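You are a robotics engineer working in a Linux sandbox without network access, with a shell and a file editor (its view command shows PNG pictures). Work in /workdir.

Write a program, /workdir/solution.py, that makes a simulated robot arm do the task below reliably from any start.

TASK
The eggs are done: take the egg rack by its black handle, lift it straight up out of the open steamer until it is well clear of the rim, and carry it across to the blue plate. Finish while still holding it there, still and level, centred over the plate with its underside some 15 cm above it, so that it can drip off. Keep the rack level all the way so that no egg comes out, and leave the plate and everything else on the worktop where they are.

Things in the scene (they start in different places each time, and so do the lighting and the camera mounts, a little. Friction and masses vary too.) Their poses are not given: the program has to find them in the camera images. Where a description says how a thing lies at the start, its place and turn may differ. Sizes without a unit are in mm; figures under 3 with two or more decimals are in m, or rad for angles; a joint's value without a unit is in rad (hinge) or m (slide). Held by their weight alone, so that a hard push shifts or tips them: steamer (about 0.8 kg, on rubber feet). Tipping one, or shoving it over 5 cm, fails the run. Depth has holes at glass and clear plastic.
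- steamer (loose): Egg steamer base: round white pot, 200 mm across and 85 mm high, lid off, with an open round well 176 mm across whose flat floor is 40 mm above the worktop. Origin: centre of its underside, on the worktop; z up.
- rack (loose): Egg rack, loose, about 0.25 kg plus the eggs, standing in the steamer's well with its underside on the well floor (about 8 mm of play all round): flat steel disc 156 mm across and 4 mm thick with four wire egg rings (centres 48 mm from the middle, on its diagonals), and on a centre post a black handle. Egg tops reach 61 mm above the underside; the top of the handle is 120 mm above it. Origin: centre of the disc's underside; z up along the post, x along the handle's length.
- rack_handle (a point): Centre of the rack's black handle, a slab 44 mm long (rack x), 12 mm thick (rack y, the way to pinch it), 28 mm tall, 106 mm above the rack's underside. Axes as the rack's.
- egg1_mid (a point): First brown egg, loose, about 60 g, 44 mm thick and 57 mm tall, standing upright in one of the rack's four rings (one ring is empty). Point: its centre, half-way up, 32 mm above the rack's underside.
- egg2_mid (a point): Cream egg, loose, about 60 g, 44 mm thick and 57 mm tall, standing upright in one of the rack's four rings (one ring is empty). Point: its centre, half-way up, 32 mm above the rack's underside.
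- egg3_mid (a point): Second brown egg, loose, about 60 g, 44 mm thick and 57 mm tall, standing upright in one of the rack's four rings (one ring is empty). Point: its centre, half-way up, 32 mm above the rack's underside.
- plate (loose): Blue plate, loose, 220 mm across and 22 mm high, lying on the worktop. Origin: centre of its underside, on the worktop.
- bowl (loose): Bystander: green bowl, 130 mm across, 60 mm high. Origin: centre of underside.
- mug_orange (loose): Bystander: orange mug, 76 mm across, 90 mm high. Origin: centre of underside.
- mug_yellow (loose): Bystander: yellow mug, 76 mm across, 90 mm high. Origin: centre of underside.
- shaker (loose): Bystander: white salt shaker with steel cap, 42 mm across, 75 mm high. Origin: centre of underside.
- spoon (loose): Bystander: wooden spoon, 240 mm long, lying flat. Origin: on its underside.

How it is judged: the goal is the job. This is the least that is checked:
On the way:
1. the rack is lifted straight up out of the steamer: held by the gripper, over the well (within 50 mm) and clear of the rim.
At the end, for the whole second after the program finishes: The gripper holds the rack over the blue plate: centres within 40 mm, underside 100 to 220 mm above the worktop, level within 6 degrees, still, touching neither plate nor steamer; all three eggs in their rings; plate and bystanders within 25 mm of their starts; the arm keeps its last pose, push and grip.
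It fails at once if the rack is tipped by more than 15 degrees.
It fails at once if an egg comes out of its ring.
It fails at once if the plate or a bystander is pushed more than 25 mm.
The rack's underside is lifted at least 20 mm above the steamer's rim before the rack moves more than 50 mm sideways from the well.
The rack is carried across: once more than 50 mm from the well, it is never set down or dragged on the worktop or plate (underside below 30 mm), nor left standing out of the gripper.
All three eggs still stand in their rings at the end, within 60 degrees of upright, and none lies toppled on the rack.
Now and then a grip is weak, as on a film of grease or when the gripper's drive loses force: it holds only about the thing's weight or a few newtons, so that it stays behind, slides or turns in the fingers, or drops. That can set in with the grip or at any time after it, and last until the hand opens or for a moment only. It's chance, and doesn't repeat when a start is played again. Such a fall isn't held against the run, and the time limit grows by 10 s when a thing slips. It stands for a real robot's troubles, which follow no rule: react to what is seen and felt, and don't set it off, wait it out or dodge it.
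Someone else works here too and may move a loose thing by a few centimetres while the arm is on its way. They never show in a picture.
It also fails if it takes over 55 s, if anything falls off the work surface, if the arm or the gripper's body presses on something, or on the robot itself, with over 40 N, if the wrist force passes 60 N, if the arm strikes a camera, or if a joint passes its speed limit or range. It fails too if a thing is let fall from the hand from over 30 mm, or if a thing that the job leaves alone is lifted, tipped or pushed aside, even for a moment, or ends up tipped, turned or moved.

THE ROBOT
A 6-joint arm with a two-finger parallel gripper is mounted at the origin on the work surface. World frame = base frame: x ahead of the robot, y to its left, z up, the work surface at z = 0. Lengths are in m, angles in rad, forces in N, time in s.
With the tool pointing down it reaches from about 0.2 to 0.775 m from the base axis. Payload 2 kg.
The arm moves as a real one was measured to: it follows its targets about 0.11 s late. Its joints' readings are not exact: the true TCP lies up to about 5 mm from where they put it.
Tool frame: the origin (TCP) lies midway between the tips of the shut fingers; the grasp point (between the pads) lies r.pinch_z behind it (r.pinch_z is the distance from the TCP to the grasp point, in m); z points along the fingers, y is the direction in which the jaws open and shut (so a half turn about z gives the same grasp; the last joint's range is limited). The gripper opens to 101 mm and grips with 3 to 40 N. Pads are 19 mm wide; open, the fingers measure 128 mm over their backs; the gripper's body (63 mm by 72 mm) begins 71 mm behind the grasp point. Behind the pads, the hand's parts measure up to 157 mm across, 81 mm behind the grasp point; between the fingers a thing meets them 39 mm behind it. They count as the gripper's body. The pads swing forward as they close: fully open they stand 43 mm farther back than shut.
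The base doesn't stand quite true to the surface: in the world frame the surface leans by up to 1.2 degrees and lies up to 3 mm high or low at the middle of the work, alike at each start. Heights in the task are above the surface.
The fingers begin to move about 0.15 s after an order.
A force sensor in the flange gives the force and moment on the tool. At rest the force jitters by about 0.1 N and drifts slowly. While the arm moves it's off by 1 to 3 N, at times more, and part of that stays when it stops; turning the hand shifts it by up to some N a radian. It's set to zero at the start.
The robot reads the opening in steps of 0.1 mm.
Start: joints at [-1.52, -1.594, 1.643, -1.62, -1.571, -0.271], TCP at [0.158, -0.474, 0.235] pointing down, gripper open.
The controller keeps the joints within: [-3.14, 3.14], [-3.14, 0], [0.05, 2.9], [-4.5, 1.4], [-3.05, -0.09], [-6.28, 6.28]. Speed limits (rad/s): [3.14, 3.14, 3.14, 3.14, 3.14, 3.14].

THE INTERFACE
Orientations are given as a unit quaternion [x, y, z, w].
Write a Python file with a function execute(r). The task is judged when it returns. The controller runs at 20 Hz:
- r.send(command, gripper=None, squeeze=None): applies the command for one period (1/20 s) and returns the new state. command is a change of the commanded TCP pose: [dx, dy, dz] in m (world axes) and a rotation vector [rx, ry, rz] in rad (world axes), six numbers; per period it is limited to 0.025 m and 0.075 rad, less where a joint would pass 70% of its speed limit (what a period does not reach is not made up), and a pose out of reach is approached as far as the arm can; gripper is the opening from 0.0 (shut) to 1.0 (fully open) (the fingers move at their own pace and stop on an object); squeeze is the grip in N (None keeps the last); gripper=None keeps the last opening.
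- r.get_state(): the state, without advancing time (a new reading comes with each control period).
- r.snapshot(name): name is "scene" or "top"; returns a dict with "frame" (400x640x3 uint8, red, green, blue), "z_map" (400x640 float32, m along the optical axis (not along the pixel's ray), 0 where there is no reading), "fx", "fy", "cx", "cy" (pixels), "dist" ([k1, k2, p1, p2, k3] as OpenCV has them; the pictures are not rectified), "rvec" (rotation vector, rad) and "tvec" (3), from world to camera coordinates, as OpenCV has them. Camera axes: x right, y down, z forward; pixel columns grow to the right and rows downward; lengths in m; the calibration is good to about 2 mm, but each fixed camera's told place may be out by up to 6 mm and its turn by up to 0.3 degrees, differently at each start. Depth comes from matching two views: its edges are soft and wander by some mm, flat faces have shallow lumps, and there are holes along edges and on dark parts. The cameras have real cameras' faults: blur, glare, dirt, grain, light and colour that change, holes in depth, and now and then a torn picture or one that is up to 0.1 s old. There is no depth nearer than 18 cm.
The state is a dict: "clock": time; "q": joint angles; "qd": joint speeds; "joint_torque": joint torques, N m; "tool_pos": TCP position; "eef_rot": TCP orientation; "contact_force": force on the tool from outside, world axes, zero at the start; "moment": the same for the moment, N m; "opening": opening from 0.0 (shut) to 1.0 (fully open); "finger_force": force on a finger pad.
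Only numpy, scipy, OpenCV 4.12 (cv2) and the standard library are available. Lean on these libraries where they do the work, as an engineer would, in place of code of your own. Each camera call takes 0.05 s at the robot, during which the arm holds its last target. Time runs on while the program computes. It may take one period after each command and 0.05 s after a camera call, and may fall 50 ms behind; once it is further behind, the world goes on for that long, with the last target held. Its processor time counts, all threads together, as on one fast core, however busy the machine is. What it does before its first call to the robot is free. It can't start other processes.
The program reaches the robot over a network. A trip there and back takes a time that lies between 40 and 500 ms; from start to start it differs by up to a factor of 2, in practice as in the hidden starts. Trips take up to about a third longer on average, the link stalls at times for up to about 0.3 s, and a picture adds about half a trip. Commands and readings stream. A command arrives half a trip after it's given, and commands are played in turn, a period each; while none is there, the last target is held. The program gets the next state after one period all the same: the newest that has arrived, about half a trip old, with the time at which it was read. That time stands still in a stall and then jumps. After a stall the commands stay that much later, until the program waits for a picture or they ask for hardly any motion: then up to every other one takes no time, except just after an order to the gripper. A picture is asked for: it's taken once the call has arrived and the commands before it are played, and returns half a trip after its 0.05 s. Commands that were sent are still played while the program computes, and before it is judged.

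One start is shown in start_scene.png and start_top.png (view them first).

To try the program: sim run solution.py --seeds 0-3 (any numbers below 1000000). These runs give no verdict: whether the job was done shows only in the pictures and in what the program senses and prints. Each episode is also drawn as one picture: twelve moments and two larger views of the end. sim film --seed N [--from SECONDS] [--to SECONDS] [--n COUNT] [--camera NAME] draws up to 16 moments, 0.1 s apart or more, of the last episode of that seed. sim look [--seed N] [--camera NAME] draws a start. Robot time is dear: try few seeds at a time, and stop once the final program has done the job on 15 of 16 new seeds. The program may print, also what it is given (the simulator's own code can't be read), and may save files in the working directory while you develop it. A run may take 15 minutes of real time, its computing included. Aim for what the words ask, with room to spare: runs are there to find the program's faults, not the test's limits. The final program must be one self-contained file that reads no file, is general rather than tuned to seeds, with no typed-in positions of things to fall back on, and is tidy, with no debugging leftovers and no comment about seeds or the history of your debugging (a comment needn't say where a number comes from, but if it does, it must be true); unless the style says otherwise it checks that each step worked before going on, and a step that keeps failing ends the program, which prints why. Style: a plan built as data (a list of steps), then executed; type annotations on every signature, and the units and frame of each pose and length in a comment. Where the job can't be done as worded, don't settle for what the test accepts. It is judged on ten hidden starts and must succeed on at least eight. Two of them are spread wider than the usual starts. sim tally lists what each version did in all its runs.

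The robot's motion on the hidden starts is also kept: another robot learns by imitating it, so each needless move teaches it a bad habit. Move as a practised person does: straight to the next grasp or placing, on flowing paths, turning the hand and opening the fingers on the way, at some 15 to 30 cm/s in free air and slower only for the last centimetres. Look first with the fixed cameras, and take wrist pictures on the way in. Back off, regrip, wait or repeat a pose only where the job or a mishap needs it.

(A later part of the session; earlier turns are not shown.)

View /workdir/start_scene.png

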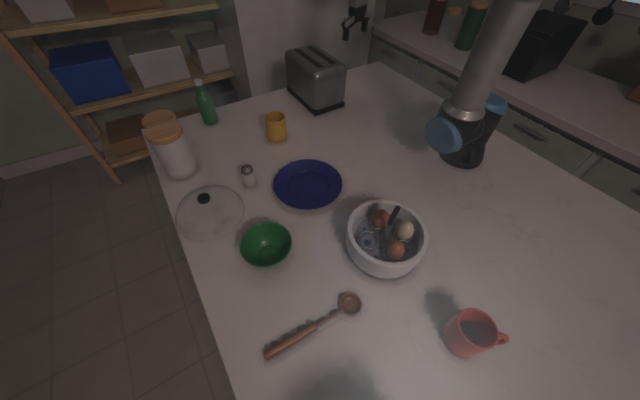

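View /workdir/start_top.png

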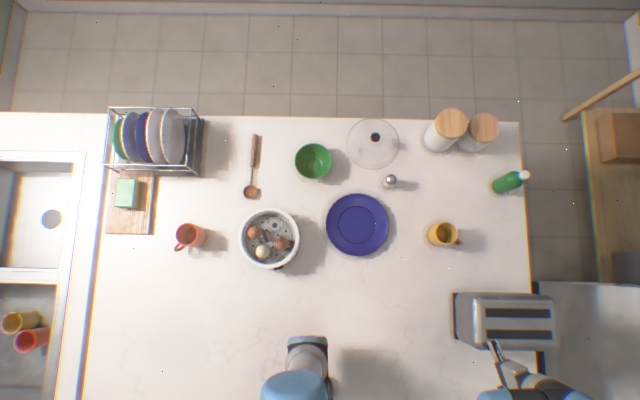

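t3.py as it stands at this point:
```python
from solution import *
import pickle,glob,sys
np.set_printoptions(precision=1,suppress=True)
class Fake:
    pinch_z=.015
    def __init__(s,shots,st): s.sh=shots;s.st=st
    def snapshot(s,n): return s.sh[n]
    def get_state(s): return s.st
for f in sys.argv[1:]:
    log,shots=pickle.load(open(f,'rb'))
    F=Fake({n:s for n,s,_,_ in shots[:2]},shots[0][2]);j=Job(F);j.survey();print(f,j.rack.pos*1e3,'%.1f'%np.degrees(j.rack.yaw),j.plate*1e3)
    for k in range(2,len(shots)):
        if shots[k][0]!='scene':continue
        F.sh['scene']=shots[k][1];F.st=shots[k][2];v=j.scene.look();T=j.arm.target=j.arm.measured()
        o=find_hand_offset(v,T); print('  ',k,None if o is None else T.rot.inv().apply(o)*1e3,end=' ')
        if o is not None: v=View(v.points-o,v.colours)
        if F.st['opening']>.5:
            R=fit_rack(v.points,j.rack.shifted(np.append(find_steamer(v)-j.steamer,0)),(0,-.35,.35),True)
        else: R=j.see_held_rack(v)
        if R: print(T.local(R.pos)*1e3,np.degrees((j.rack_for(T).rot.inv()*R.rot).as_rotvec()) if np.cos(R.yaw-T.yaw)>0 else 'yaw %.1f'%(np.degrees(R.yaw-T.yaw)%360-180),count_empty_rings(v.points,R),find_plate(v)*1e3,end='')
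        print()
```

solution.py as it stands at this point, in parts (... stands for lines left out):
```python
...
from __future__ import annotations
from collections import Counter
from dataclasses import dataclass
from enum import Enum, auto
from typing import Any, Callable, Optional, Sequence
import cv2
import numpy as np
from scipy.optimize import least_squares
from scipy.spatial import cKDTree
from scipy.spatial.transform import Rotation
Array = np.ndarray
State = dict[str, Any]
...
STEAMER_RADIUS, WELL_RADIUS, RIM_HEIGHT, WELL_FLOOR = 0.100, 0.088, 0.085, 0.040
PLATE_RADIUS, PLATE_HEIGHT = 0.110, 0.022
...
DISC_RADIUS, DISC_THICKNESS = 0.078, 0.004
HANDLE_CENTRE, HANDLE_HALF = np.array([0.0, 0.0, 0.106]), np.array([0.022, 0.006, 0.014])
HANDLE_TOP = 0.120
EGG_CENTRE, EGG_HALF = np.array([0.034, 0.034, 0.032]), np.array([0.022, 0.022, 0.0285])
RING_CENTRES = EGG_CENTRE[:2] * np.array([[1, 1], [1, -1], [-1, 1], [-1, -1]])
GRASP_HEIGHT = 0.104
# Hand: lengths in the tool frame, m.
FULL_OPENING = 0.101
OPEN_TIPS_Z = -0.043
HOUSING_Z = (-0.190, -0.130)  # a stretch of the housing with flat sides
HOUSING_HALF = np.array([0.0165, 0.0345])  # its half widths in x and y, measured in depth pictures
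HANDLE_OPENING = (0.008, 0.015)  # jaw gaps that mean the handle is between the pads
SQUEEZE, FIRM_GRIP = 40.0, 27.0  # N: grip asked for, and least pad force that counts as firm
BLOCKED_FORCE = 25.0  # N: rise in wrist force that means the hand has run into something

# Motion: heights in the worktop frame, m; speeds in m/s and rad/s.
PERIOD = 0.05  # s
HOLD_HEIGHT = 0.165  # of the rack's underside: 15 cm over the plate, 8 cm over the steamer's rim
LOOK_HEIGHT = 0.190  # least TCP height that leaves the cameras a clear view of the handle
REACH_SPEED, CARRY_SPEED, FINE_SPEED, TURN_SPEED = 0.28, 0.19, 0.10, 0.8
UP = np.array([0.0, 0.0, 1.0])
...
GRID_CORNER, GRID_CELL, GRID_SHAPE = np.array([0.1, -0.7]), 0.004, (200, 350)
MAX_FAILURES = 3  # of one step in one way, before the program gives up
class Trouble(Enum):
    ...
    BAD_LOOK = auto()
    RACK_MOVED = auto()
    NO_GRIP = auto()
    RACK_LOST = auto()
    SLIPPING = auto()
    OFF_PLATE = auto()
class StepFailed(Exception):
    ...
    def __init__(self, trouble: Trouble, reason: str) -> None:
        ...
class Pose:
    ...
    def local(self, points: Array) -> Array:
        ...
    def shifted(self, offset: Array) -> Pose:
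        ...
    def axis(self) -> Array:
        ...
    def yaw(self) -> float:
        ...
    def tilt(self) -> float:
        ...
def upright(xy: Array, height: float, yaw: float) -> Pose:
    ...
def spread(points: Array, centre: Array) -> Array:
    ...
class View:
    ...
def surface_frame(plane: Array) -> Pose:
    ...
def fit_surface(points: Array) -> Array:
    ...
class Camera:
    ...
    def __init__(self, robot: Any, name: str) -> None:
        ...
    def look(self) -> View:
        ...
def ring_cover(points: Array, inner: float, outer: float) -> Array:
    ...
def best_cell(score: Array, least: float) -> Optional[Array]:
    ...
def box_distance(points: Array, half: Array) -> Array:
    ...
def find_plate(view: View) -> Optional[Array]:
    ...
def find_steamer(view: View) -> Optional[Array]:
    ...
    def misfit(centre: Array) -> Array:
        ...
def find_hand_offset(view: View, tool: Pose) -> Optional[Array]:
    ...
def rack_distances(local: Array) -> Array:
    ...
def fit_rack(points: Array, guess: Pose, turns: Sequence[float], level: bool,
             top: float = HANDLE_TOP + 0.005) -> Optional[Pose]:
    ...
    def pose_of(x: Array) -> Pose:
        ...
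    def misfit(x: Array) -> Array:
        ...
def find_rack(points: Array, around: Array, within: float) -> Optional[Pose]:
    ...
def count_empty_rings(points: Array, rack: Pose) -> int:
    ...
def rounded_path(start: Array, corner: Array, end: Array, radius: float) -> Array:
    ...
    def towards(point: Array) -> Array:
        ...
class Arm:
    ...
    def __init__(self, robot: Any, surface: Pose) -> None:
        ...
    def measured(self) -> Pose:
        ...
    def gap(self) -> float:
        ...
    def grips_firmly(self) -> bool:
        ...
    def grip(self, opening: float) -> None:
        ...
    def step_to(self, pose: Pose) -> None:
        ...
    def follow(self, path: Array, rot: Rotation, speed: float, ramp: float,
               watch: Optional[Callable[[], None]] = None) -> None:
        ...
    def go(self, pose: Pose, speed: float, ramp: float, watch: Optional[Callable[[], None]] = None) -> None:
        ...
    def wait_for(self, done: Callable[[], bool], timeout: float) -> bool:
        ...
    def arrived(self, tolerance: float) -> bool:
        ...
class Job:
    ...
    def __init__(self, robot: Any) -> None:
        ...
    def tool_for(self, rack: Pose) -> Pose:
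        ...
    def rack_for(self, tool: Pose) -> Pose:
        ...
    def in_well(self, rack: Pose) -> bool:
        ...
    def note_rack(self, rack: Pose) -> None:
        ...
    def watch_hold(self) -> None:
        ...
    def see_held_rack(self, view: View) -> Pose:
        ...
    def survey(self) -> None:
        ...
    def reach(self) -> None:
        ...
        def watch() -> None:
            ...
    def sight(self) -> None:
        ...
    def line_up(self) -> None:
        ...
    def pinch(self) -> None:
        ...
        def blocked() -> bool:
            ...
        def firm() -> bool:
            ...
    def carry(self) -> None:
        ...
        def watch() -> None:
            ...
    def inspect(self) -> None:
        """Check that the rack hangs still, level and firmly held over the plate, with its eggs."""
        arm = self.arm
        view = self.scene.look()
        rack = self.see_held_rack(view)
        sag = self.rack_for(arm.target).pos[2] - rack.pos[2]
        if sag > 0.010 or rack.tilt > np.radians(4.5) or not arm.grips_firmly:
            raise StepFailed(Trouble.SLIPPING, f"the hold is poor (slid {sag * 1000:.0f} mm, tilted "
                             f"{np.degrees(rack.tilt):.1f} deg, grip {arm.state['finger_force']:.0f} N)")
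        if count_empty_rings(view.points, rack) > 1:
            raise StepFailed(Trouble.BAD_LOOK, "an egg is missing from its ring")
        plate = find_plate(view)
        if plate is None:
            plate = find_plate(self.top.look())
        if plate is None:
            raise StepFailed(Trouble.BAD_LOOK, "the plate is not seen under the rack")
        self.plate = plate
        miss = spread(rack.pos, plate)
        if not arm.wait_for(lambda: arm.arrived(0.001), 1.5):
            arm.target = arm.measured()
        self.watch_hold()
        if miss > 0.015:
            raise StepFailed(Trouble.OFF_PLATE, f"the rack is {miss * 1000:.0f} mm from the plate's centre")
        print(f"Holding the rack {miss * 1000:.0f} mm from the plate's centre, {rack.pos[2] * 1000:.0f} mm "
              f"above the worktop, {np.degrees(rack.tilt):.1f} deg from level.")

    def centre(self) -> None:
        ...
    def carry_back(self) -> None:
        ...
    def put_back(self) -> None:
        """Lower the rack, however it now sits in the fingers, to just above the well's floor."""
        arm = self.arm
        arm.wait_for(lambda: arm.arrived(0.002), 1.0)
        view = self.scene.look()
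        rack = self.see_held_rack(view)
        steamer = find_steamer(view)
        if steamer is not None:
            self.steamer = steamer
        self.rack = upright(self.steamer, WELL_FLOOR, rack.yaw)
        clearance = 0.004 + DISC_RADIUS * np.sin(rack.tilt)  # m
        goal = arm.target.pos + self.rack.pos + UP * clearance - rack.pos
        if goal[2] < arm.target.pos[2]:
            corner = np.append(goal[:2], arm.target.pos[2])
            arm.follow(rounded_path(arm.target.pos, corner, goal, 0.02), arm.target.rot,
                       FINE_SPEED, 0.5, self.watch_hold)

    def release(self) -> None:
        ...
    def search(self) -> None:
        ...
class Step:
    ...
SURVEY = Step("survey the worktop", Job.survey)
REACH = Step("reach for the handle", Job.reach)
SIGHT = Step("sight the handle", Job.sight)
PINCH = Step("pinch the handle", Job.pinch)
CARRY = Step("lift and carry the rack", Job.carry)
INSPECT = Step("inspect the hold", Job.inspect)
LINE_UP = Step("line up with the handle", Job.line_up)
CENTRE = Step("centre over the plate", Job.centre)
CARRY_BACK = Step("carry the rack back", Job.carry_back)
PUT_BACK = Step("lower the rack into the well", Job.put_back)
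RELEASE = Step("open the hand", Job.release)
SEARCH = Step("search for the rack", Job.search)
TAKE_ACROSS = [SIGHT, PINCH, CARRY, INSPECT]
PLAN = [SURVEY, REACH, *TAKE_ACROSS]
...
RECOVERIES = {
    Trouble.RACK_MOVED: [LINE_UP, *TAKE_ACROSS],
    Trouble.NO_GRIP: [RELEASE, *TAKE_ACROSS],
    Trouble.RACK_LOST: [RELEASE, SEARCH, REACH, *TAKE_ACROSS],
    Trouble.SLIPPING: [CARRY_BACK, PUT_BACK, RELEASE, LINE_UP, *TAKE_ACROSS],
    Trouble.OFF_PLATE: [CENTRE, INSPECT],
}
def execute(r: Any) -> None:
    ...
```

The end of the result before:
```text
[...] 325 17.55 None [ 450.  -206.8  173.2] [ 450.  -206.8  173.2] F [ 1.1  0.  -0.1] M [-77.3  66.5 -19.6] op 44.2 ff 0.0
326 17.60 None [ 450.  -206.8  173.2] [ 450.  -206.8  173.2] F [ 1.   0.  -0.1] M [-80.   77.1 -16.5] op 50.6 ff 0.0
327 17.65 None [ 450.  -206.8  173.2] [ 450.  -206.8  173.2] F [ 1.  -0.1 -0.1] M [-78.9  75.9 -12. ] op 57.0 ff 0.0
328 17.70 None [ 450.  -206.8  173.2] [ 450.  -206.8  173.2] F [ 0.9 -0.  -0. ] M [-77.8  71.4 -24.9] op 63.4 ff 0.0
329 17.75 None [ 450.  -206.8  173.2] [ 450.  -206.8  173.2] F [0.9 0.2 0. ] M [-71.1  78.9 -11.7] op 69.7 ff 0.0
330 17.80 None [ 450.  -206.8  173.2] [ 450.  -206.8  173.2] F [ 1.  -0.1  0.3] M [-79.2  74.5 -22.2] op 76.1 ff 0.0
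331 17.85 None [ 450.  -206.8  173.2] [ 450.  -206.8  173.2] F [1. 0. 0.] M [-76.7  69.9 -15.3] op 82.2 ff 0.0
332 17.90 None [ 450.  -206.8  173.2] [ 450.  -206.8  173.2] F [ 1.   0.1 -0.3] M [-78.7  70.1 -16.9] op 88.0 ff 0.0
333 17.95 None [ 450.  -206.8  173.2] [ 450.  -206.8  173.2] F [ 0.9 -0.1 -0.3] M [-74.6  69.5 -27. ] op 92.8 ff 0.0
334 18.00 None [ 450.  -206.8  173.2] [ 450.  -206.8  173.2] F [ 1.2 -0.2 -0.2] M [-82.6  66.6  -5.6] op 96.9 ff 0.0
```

```bash
cd /workdir; sim run solution.py --seeds 100-107 | grep -v drawn
```

```text
seed 100: ran (9.57 s, 0.14 s of it while the program computed)
  peaks (forces smoothed over 0.04 s; joint_speed as a share of its limit): {'wrist_N': 4.73, 'joint_speed': 0.25}
  printed:
    Holding the rack 3 mm from the plate's centre, 166 mm above the worktop, 1.9 deg from level.
seed 101: ran (10.22 s, 0.12 s of it while the program computed)
  peaks (forces smoothed over 0.04 s; joint_speed as a share of its limit): {'wrist_N': 4.63, 'joint_speed': 0.25}
  printed:
    Holding the rack 3 mm from the plate's centre, 166 mm above the worktop, 2.1 deg from level.
seed 102: ran (11.37 s, 0.17 s of it while the program computed)
  peaks (forces smoothed over 0.04 s; joint_speed as a share of its limit): {'wrist_N': 5.1, 'joint_speed': 0.3}
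  printed:
    Holding the rack 2 mm from the plate's centre, 167 mm above the worktop, 4.0 deg from level.
seed 103: ran (8.56 s, 0.19 s of it while the program computed)
  peaks (forces smoothed over 0.04 s; joint_speed as a share of its limit): {'wrist_N': 4.69, 'joint_speed': 0.21}
  printed:
    Holding the rack 1 mm from the plate's centre, 167 mm above the worktop, 1.3 deg from level.
seed 104: ran (9.47 s, 0.17 s of it while the program computed)
  peaks (forces smoothed over 0.04 s; joint_speed as a share of its limit): {'wrist_N': 4.43, 'joint_speed': 0.24}
  printed:
    Holding the rack 2 mm from the plate's centre, 165 mm above the worktop, 0.6 deg from level.
seed 105: ran (9.97 s, 0.15 s of it while the program computed)
  peaks (forces smoothed over 0.04 s; joint_speed as a share of its limit): {'wrist_N': 5.64, 'joint_speed': 0.26}
  printed:
    Holding the rack 3 mm from the plate's centre, 165 mm above the worktop, 3.0 deg from level.
seed 106: ran (9.47 s, 0.16 s of it while the program computed)
  peaks (forces smoothed over 0.04 s; joint_speed as a share of its limit): {'wrist_N': 4.67, 'joint_speed': 0.27}
  printed:
    Holding the rack 4 mm from the plate's centre, 166 mm above the worktop, 2.2 deg from level.
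seed 107: ran (8.95 s, 0.15 s of it while the program computed)
  peaks (forces smoothed over 0.04 s; joint_speed as a share of its limit): {'wrist_N': 5.16, 'joint_speed': 0.2}
  printed:
    Holding the rack 4 mm from the plate's centre, 164 mm above the worktop, 1.5 deg from level.
8 run
```

```bash
cd /workdir; mv logs/* old/; cat solution.py rec.py > dbg.py; sim run dbg.py --seeds 102 | grep -v drawn;  sim run dbg.py --seeds 105 | grep -v drawn; python3 t3.py logs/*
cat > v5.py <<'E'
from solution import *
import pickle,glob,sys
class Fake:
    pinch_z=.015
    def __init__(s,shots,st): s.sh=shots;s.st=st
    def snapshot(s,n): return s.sh[n]
    def get_state(s): return s.st
rows=[]
for f in sys.argv[1:]:
    log,shots=pickle.load(open(f,'rb'))
    F=Fake({n:s for n,s,_,_ in shots[:2]},shots[0][2]);j=Job(F);j.survey()
    n,s,st,i=[x for x in shots if x[0]=='scene'][-1];F.sh['scene']=s;F.st=st;v=j.scene.look();T=j.arm.target=j.arm.measured()
    R=cv2.Rodrigues(s['rvec'])[0];p=R@(st['tool_pos']-[0,0,.05])+s['tvec'];u=p[0]/p[2]*s['fx']+s['cx'];w=p[1]/p[2]*s['fy']+s['cy']
    a=[cv2.resize(cv2.getRectSubPix(np.ascontiguousarray(s['frame'][:,:,::-1]),(70,70),(u,w)),(500,500),interpolation=cv2.INTER_CUBIC)]
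    d=-R.T@s['tvec']-T.pos;g=upright(T.pos[:2],T.pos[2]-.089,np.arctan2(d[1],d[0]));p=g.local(v.points);p=p[(np.hypot(p[:,0],p[:,1])<.1)&(p[:,2]>-.05)&(p[:,2]<.13)]
    def plot(x,y,c):
        im=np.zeros((500,500,3),np.uint8)
        for k in range(-30,30): 
            cv2.line(im,(250+k*25,0),(250+k*25,500),(90,)*3 if k==0 else (35,)*3);cv2.line(im,(0,350+k*25),(500,350+k*25),(90,)*3 if k==0 else (35,)*3)
        col=cv2.applyColorMap(np.clip(c*255,0,255).astype(np.uint8),cv2.COLORMAP_TURBO)[:,0]
        for X,Y,C in zip(x,y,col): cv2.circle(im,(int(250+X*2500),int(350-Y*2500)),2,C.tolist(),-1)
        return im
    a+=[plot(p[:,0],p[:,2],p[:,1]/.16+.5),plot(p[:,1],p[:,2],p[:,0]/.16+.5),plot(p[:,0],p[:,1]+.04,p[:,2]/.03+.4)]
    rows.append(np.hstack(a))
cv2.imwrite('crop.png',np.vstack(rows))
E
python3 v5.py logs/* old/*6601.pkl
```

View /workdir/crop.png

```text
seed 102: ran (11.42 s, 0.17 s of it while the program computed)
  peaks (forces smoothed over 0.04 s; joint_speed as a share of its limit): {'wrist_N': 5.09, 'joint_speed': 0.3}
  printed:
    Holding the rack 2 mm from the plate's centre, 164 mm above the worktop, 1.8 deg from level.
    log logs/1799217232_27976.pkl
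1 run
seed 105: ran (10.07 s, 0.26 s of it while the program computed)
  peaks (forces smoothed over 0.04 s; joint_speed as a share of its limit): {'wrist_N': 5.62, 'joint_speed': 0.26}
  printed:
    Holding the rack 3 mm from the plate's centre, 164 mm above the worktop, 0.5 deg from level.
    log logs/1799217263_28721.pkl
1 run
logs/1799217232_27976.pkl [420.  271.9  40. ] -156.0 [ 594. -294.]
   2 [ 3.6 -0.5 -0. ] [-5.4 -0.5 87.6] yaw -0.6 1 [ 586. -302.]
   3 [ 2.6 -2.7 -0. ] [-0.4  2.9 89.5] [-1.2  1.5  0.4] 1 [ 586. -302.]
logs/1799217263_28721.pkl [474.1 181.5  40. ] 136.1 [ 442. -222.]
   2 [ 2.4 -4.8  0. ] [-4.   5.1 87.6] yaw -0.8 1 [ 430. -234.]
   3 [ 0.4 -5.2 -0. ] [ 3.9  2.5 89.6] [-0.4 -0.5  1.2] 0 [ 434. -234.]
```

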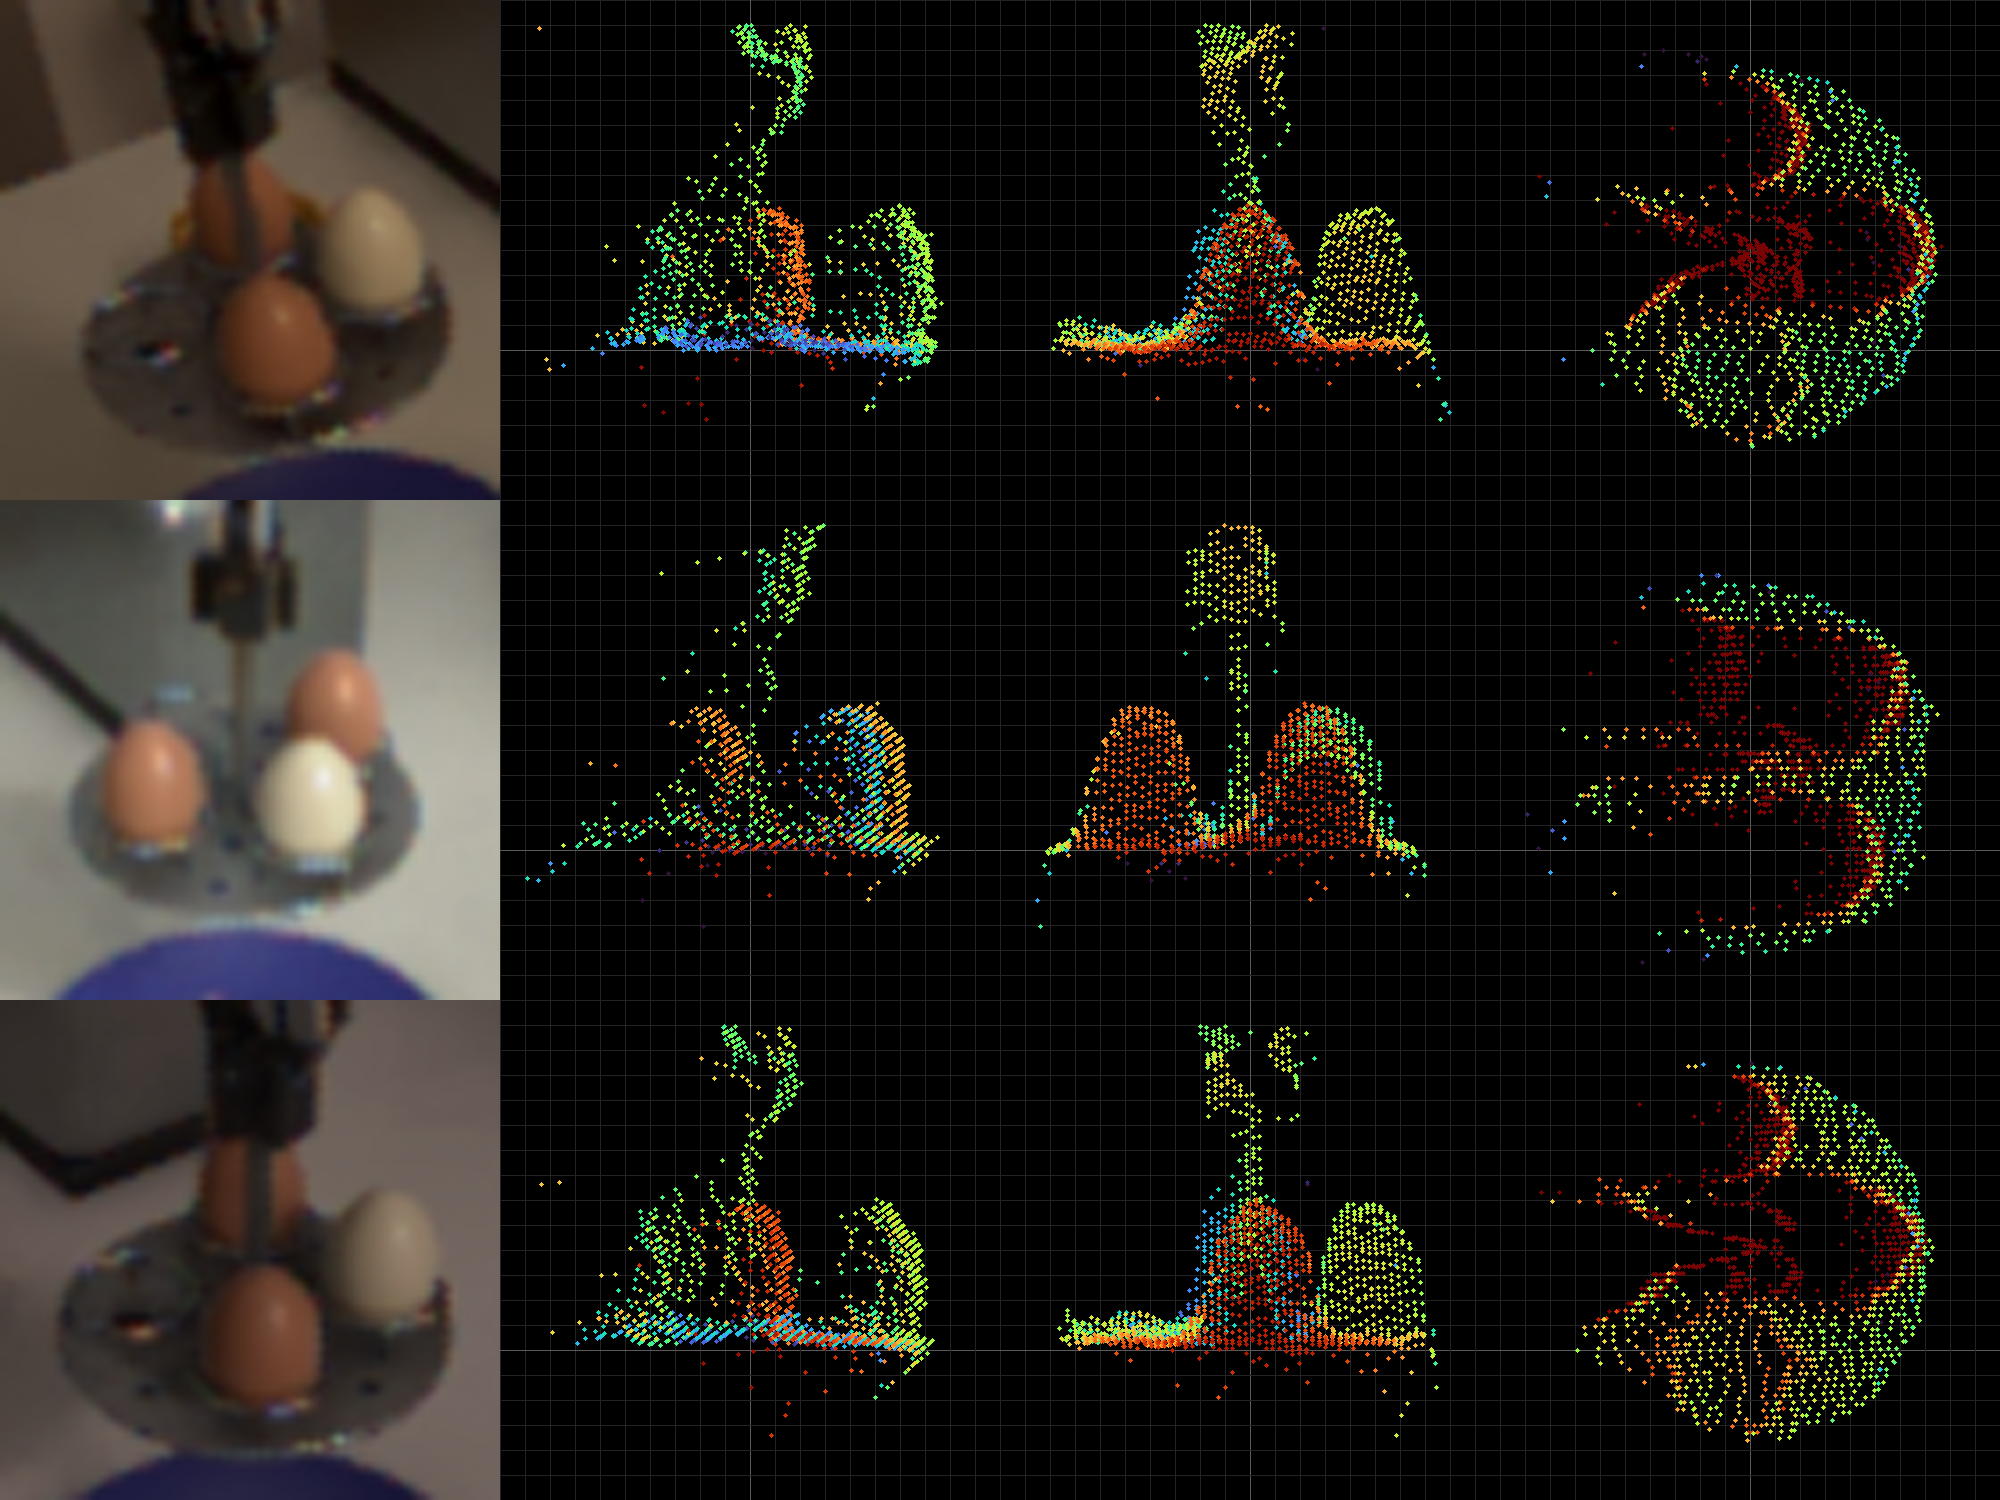

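```bash
cd /workdir; python3 - <<'E'
s=open('solution.py').read()
def rep(a,b):
    global s
    assert s.count(a)==1,a
    s=s.replace(a,b)
rep('''        rack = self.see_held_rack(view)
        sag =''','''        rack = self.see_held_rack(view)
        if rack.tilt > MAX_TILT:  # depth noise can feign a few degrees, so a second picture must agree
            view = self.scene.look()
            rack = self.see_held_rack(view)
        sag =''')
rep("sag > 0.010 or rack.tilt > np.radians(4.5)","sag > MAX_SAG or rack.tilt > MAX_TILT")
rep("BLOCKED_FORCE = 25.0","MAX_SAG, MAX_TILT = 0.010, np.radians(4.5)  # m, rad: how far the rack may slide and lean in the fingers\nBLOCKED_FORCE = 25.0")
open('solution.py','w').write(s)
E
sim run solution.py --seeds 200-207 | grep -v drawn
```

```text
seed 200: ran (9.91 s, 0.23 s of it while the program computed)
  peaks (forces smoothed over 0.04 s; joint_speed as a share of its limit): {'wrist_N': 5.25, 'joint_speed': 0.29}
  printed:
    Holding the rack 3 mm from the plate's centre, 164 mm above the worktop, 0.7 deg from level.
seed 201: ran (11.11 s, 0.24 s of it while the program computed)
  peaks (forces smoothed over 0.04 s; joint_speed as a share of its limit): {'wrist_N': 5.21, 'joint_speed': 0.32}
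  printed:
    Holding the rack 2 mm from the plate's centre, 164 mm above the worktop, 1.7 deg from level.
seed 202: ran (9.92 s, 0.26 s of it while the program computed)
  peaks (forces smoothed over 0.04 s; joint_speed as a share of its limit): {'wrist_N': 5.31, 'joint_speed': 0.26}
  printed:
    Holding the rack 2 mm from the plate's centre, 167 mm above the worktop, 2.3 deg from level.
seed 203: ran (10.38 s, 0.14 s of it while the program computed)
  peaks (forces smoothed over 0.04 s; joint_speed as a share of its limit): {'wrist_N': 4.87, 'joint_speed': 0.26}
  printed:
    Holding the rack 2 mm from the plate's centre, 164 mm above the worktop, 0.7 deg from level.
seed 204: ran (10.49 s, 0.28 s of it while the program computed)
  peaks (forces smoothed over 0.04 s; joint_speed as a share of its limit): {'wrist_N': 4.65, 'joint_speed': 0.27}
  printed:
    Holding the rack 4 mm from the plate's centre, 165 mm above the worktop, 0.9 deg from level.
seed 205: ran (10.15 s, 0.17 s of it while the program computed)
  peaks (forces smoothed over 0.04 s; joint_speed as a share of its limit): {'wrist_N': 5.44, 'joint_speed': 0.35}
  printed:
    Holding the rack 2 mm from the plate's centre, 165 mm above the worktop, 0.4 deg from level.
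seed 206: ran (8.76 s, 0.23 s of it while the program computed)
  peaks (forces smoothed over 0.04 s; joint_speed as a share of its limit): {'wrist_N': 5.34, 'joint_speed': 0.24}
  printed:
    Holding the rack 3 mm from the plate's centre, 165 mm above the worktop, 1.0 deg from level.
seed 207: ran (9.4 s, 0.24 s of it while the program computed)
  peaks (forces smoothed over 0.04 s; joint_speed as a share of its limit): {'wrist_N': 5.37, 'joint_speed': 0.26}
  printed:
    Holding the rack 2 mm from the plate's centre, 165 mm above the worktop, 1.6 deg from level.
8 run
```

```bash
cd /workdir; sim run solution.py --seeds 208-215 | grep -v drawn; sim tally | tail -5; python3 - <<'E'
import cv2,glob,numpy as np
ims=[]
for s in range(200,216):
    im=cv2.imread(glob.glob(f'pics/film_*_{s}.png')[0])[675:,600:]; im=cv2.resize(im,(480,360)); cv2.putText(im,str(s),(400,25),0,.8,(0,255,255),2); ims.append(im)
cv2.imwrite('ends.png',np.vstack([np.hstack(ims[i:i+4]) for i in range(0,16,4)]))
E
```

View /workdir/ends.png

```text
seed 208: ran (8.58 s, 0.17 s of it while the program computed)
  peaks (forces smoothed over 0.04 s; joint_speed as a share of its limit): {'wrist_N': 5.48, 'joint_speed': 0.33}
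  printed:
    Holding the rack 5 mm from the plate's centre, 165 mm above the worktop, 1.0 deg from level.
seed 209: ran (8.4 s, 0.17 s of it while the program computed)
  peaks (forces smoothed over 0.04 s; joint_speed as a share of its limit): {'wrist_N': 5.4, 'joint_speed': 0.24}
  printed:
    Holding the rack 1 mm from the plate's centre, 165 mm above the worktop, 0.8 deg from level.
seed 210: ran (10.02 s, 0.13 s of it while the program computed)
  peaks (forces smoothed over 0.04 s; joint_speed as a share of its limit): {'wrist_N': 6.23, 'joint_speed': 0.28}
  printed:
    Holding the rack 3 mm from the plate's centre, 164 mm above the worktop, 0.2 deg from level.
seed 211: ran (10.0 s, 0.28 s of it while the program computed)
  peaks (forces smoothed over 0.04 s; joint_speed as a share of its limit): {'wrist_N': 4.44, 'joint_speed': 0.26}
  printed:
    Holding the rack 4 mm from the plate's centre, 166 mm above the worktop, 1.8 deg from level.
seed 212: ran (9.92 s, 0.12 s of it while the program computed)
  peaks (forces smoothed over 0.04 s; joint_speed as a share of its limit): {'wrist_N': 5.53, 'joint_speed': 0.29}
  printed:
    Holding the rack 5 mm from the plate's centre, 165 mm above the worktop, 0.9 deg from level.
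seed 213: ran (9.97 s, 0.18 s of it while the program computed)
  peaks (forces smoothed over 0.04 s; joint_speed as a share of its limit): {'wrist_N': 5.63, 'joint_speed': 0.25}
  printed:
    Holding the rack 3 mm from the plate's centre, 166 mm above the worktop, 1.4 deg from level.
seed 214: ran (10.33 s, 0.23 s of it while the program computed)
  peaks (forces smoothed over 0.04 s; joint_speed as a share of its limit): {'wrist_N': 6.03, 'joint_speed': 0.33}
  printed:
    Holding the rack 3 mm from the plate's centre, 167 mm above the worktop, 0.6 deg from level.
seed 215: ran (9.99 s, 0.27 s of it while the program computed)
  peaks (forces smoothed over 0.04 s; joint_speed as a share of its limit): {'wrist_N': 4.65, 'joint_speed': 0.25}
  printed:
    Holding the rack 7 mm from the plate's centre, 165 mm above the worktop, 1.9 deg from level.
8 run
version 10, inj_early.py: 1 runs, on seeds 15; peak wrist force 5 N, highest fall 0 mm, largest shift of a thing to be left alone 0 mm
version 11, inj_weakcarry.py: 1 runs, on seeds 16; peak wrist force 5 N, highest fall 1 mm, largest shift of a thing to be left alone 0 mm
version 12, solution.py: 8 runs, on seeds 100-107; peak wrist force 6 N, highest fall 0 mm, largest shift of a thing to be left alone 0 mm
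version 13, dbg.py: 2 runs, on seeds 102,105; peak wrist force 6 N, highest fall 0 mm, largest shift of a thing to be left alone 0 mm
version 14, solution.py as it stands: 16 runs, on seeds 200-215; peak wrist force 6 N, highest fall 0 mm, largest shift of a thing to be left alone 0 mm
```

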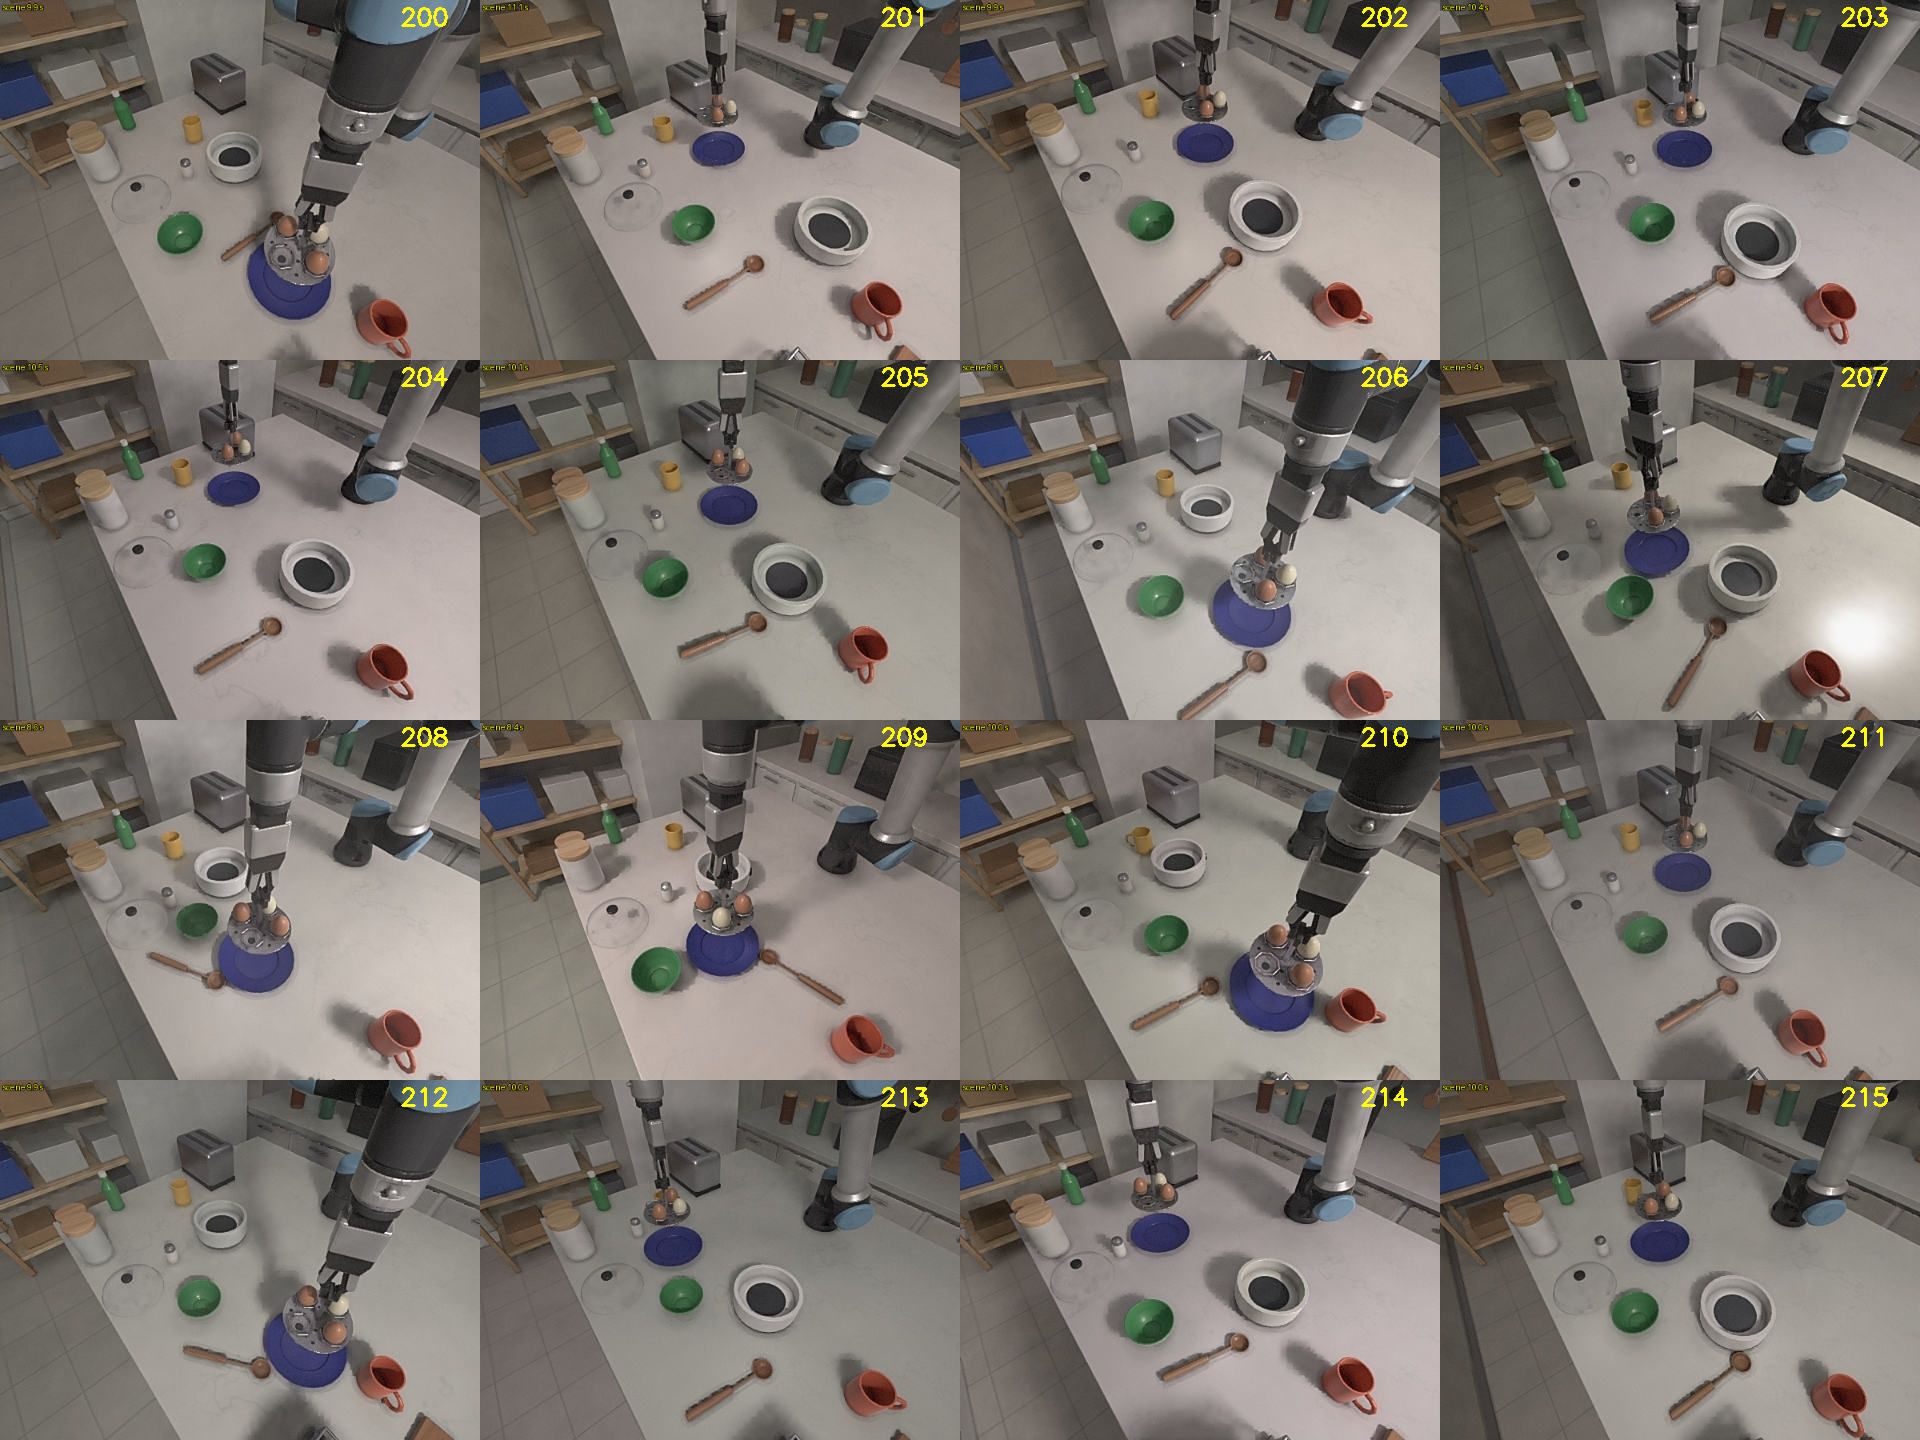

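```bash
cd /workdir; sim tally; mkdir -p dev; mv data logs old *.pkl all_*.png crop.png h.png ends.png dev/ 2>/dev/null; for f in *.py; do [ $f = solution.py ] || mv $f dev/; done; rm -rf __pycache__; ls; grep -n -i -E "seed|debug|open\(" solution.py
```

```text
versions 1-2: 10 runs
version 3, dbg.py: 6 runs, on seeds 4-9; peak wrist force 6 N, highest fall 0 mm, largest shift of a thing to be left alone 0 mm
version 4, inj_moved.py: 1 runs, on seeds 10; peak wrist force 5 N, highest fall 0 mm, largest shift of a thing to be left alone 0 mm
version 5, inj_weaklift.py: 1 runs, on seeds 11; peak wrist force 6 N, highest fall 0 mm, largest shift of a thing to be left alone 0 mm
version 6, inj_weakcarry.py: 1 runs, on seeds 12; peak wrist force 5 N, highest fall 1 mm, largest shift of a thing to be left alone 0 mm
version 7, inj_drop.py: 1 runs, on seeds 3; peak wrist force 6 N, highest fall 131 mm, largest shift of a thing to be left alone 1 mm
version 8, inj_droplift.py: 1 runs, on seeds 13; peak wrist force 5 N, highest fall 73 mm, largest shift of a thing to be left alone 0 mm
version 9, inj_setdown.py: 1 runs, on seeds 14; peak wrist force 6 N, highest fall 5 mm, largest shift of a thing to be left alone 2 mm
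version 10, inj_early.py: 1 runs, on seeds 15; peak wrist force 5 N, highest fall 0 mm, largest shift of a thing to be left alone 0 mm
version 11, inj_weakcarry.py: 1 runs, on seeds 16; peak wrist force 5 N, highest fall 1 mm, largest shift of a thing to be left alone 0 mm
version 12, solution.py: 8 runs, on seeds 100-107; peak wrist force 6 N, highest fall 0 mm, largest shift of a thing to be left alone 0 mm
version 13, dbg.py: 2 runs, on seeds 102,105; peak wrist force 6 N, highest fall 0 mm, largest shift of a thing to be left alone 0 mm
version 14, solution.py as it stands: 16 runs, on seeds 200-215; peak wrist force 6 N, highest fall 0 mm, largest shift of a thing to be left alone 0 mm
dev
pics
solution.py
start_scene.png
start_top.png
```

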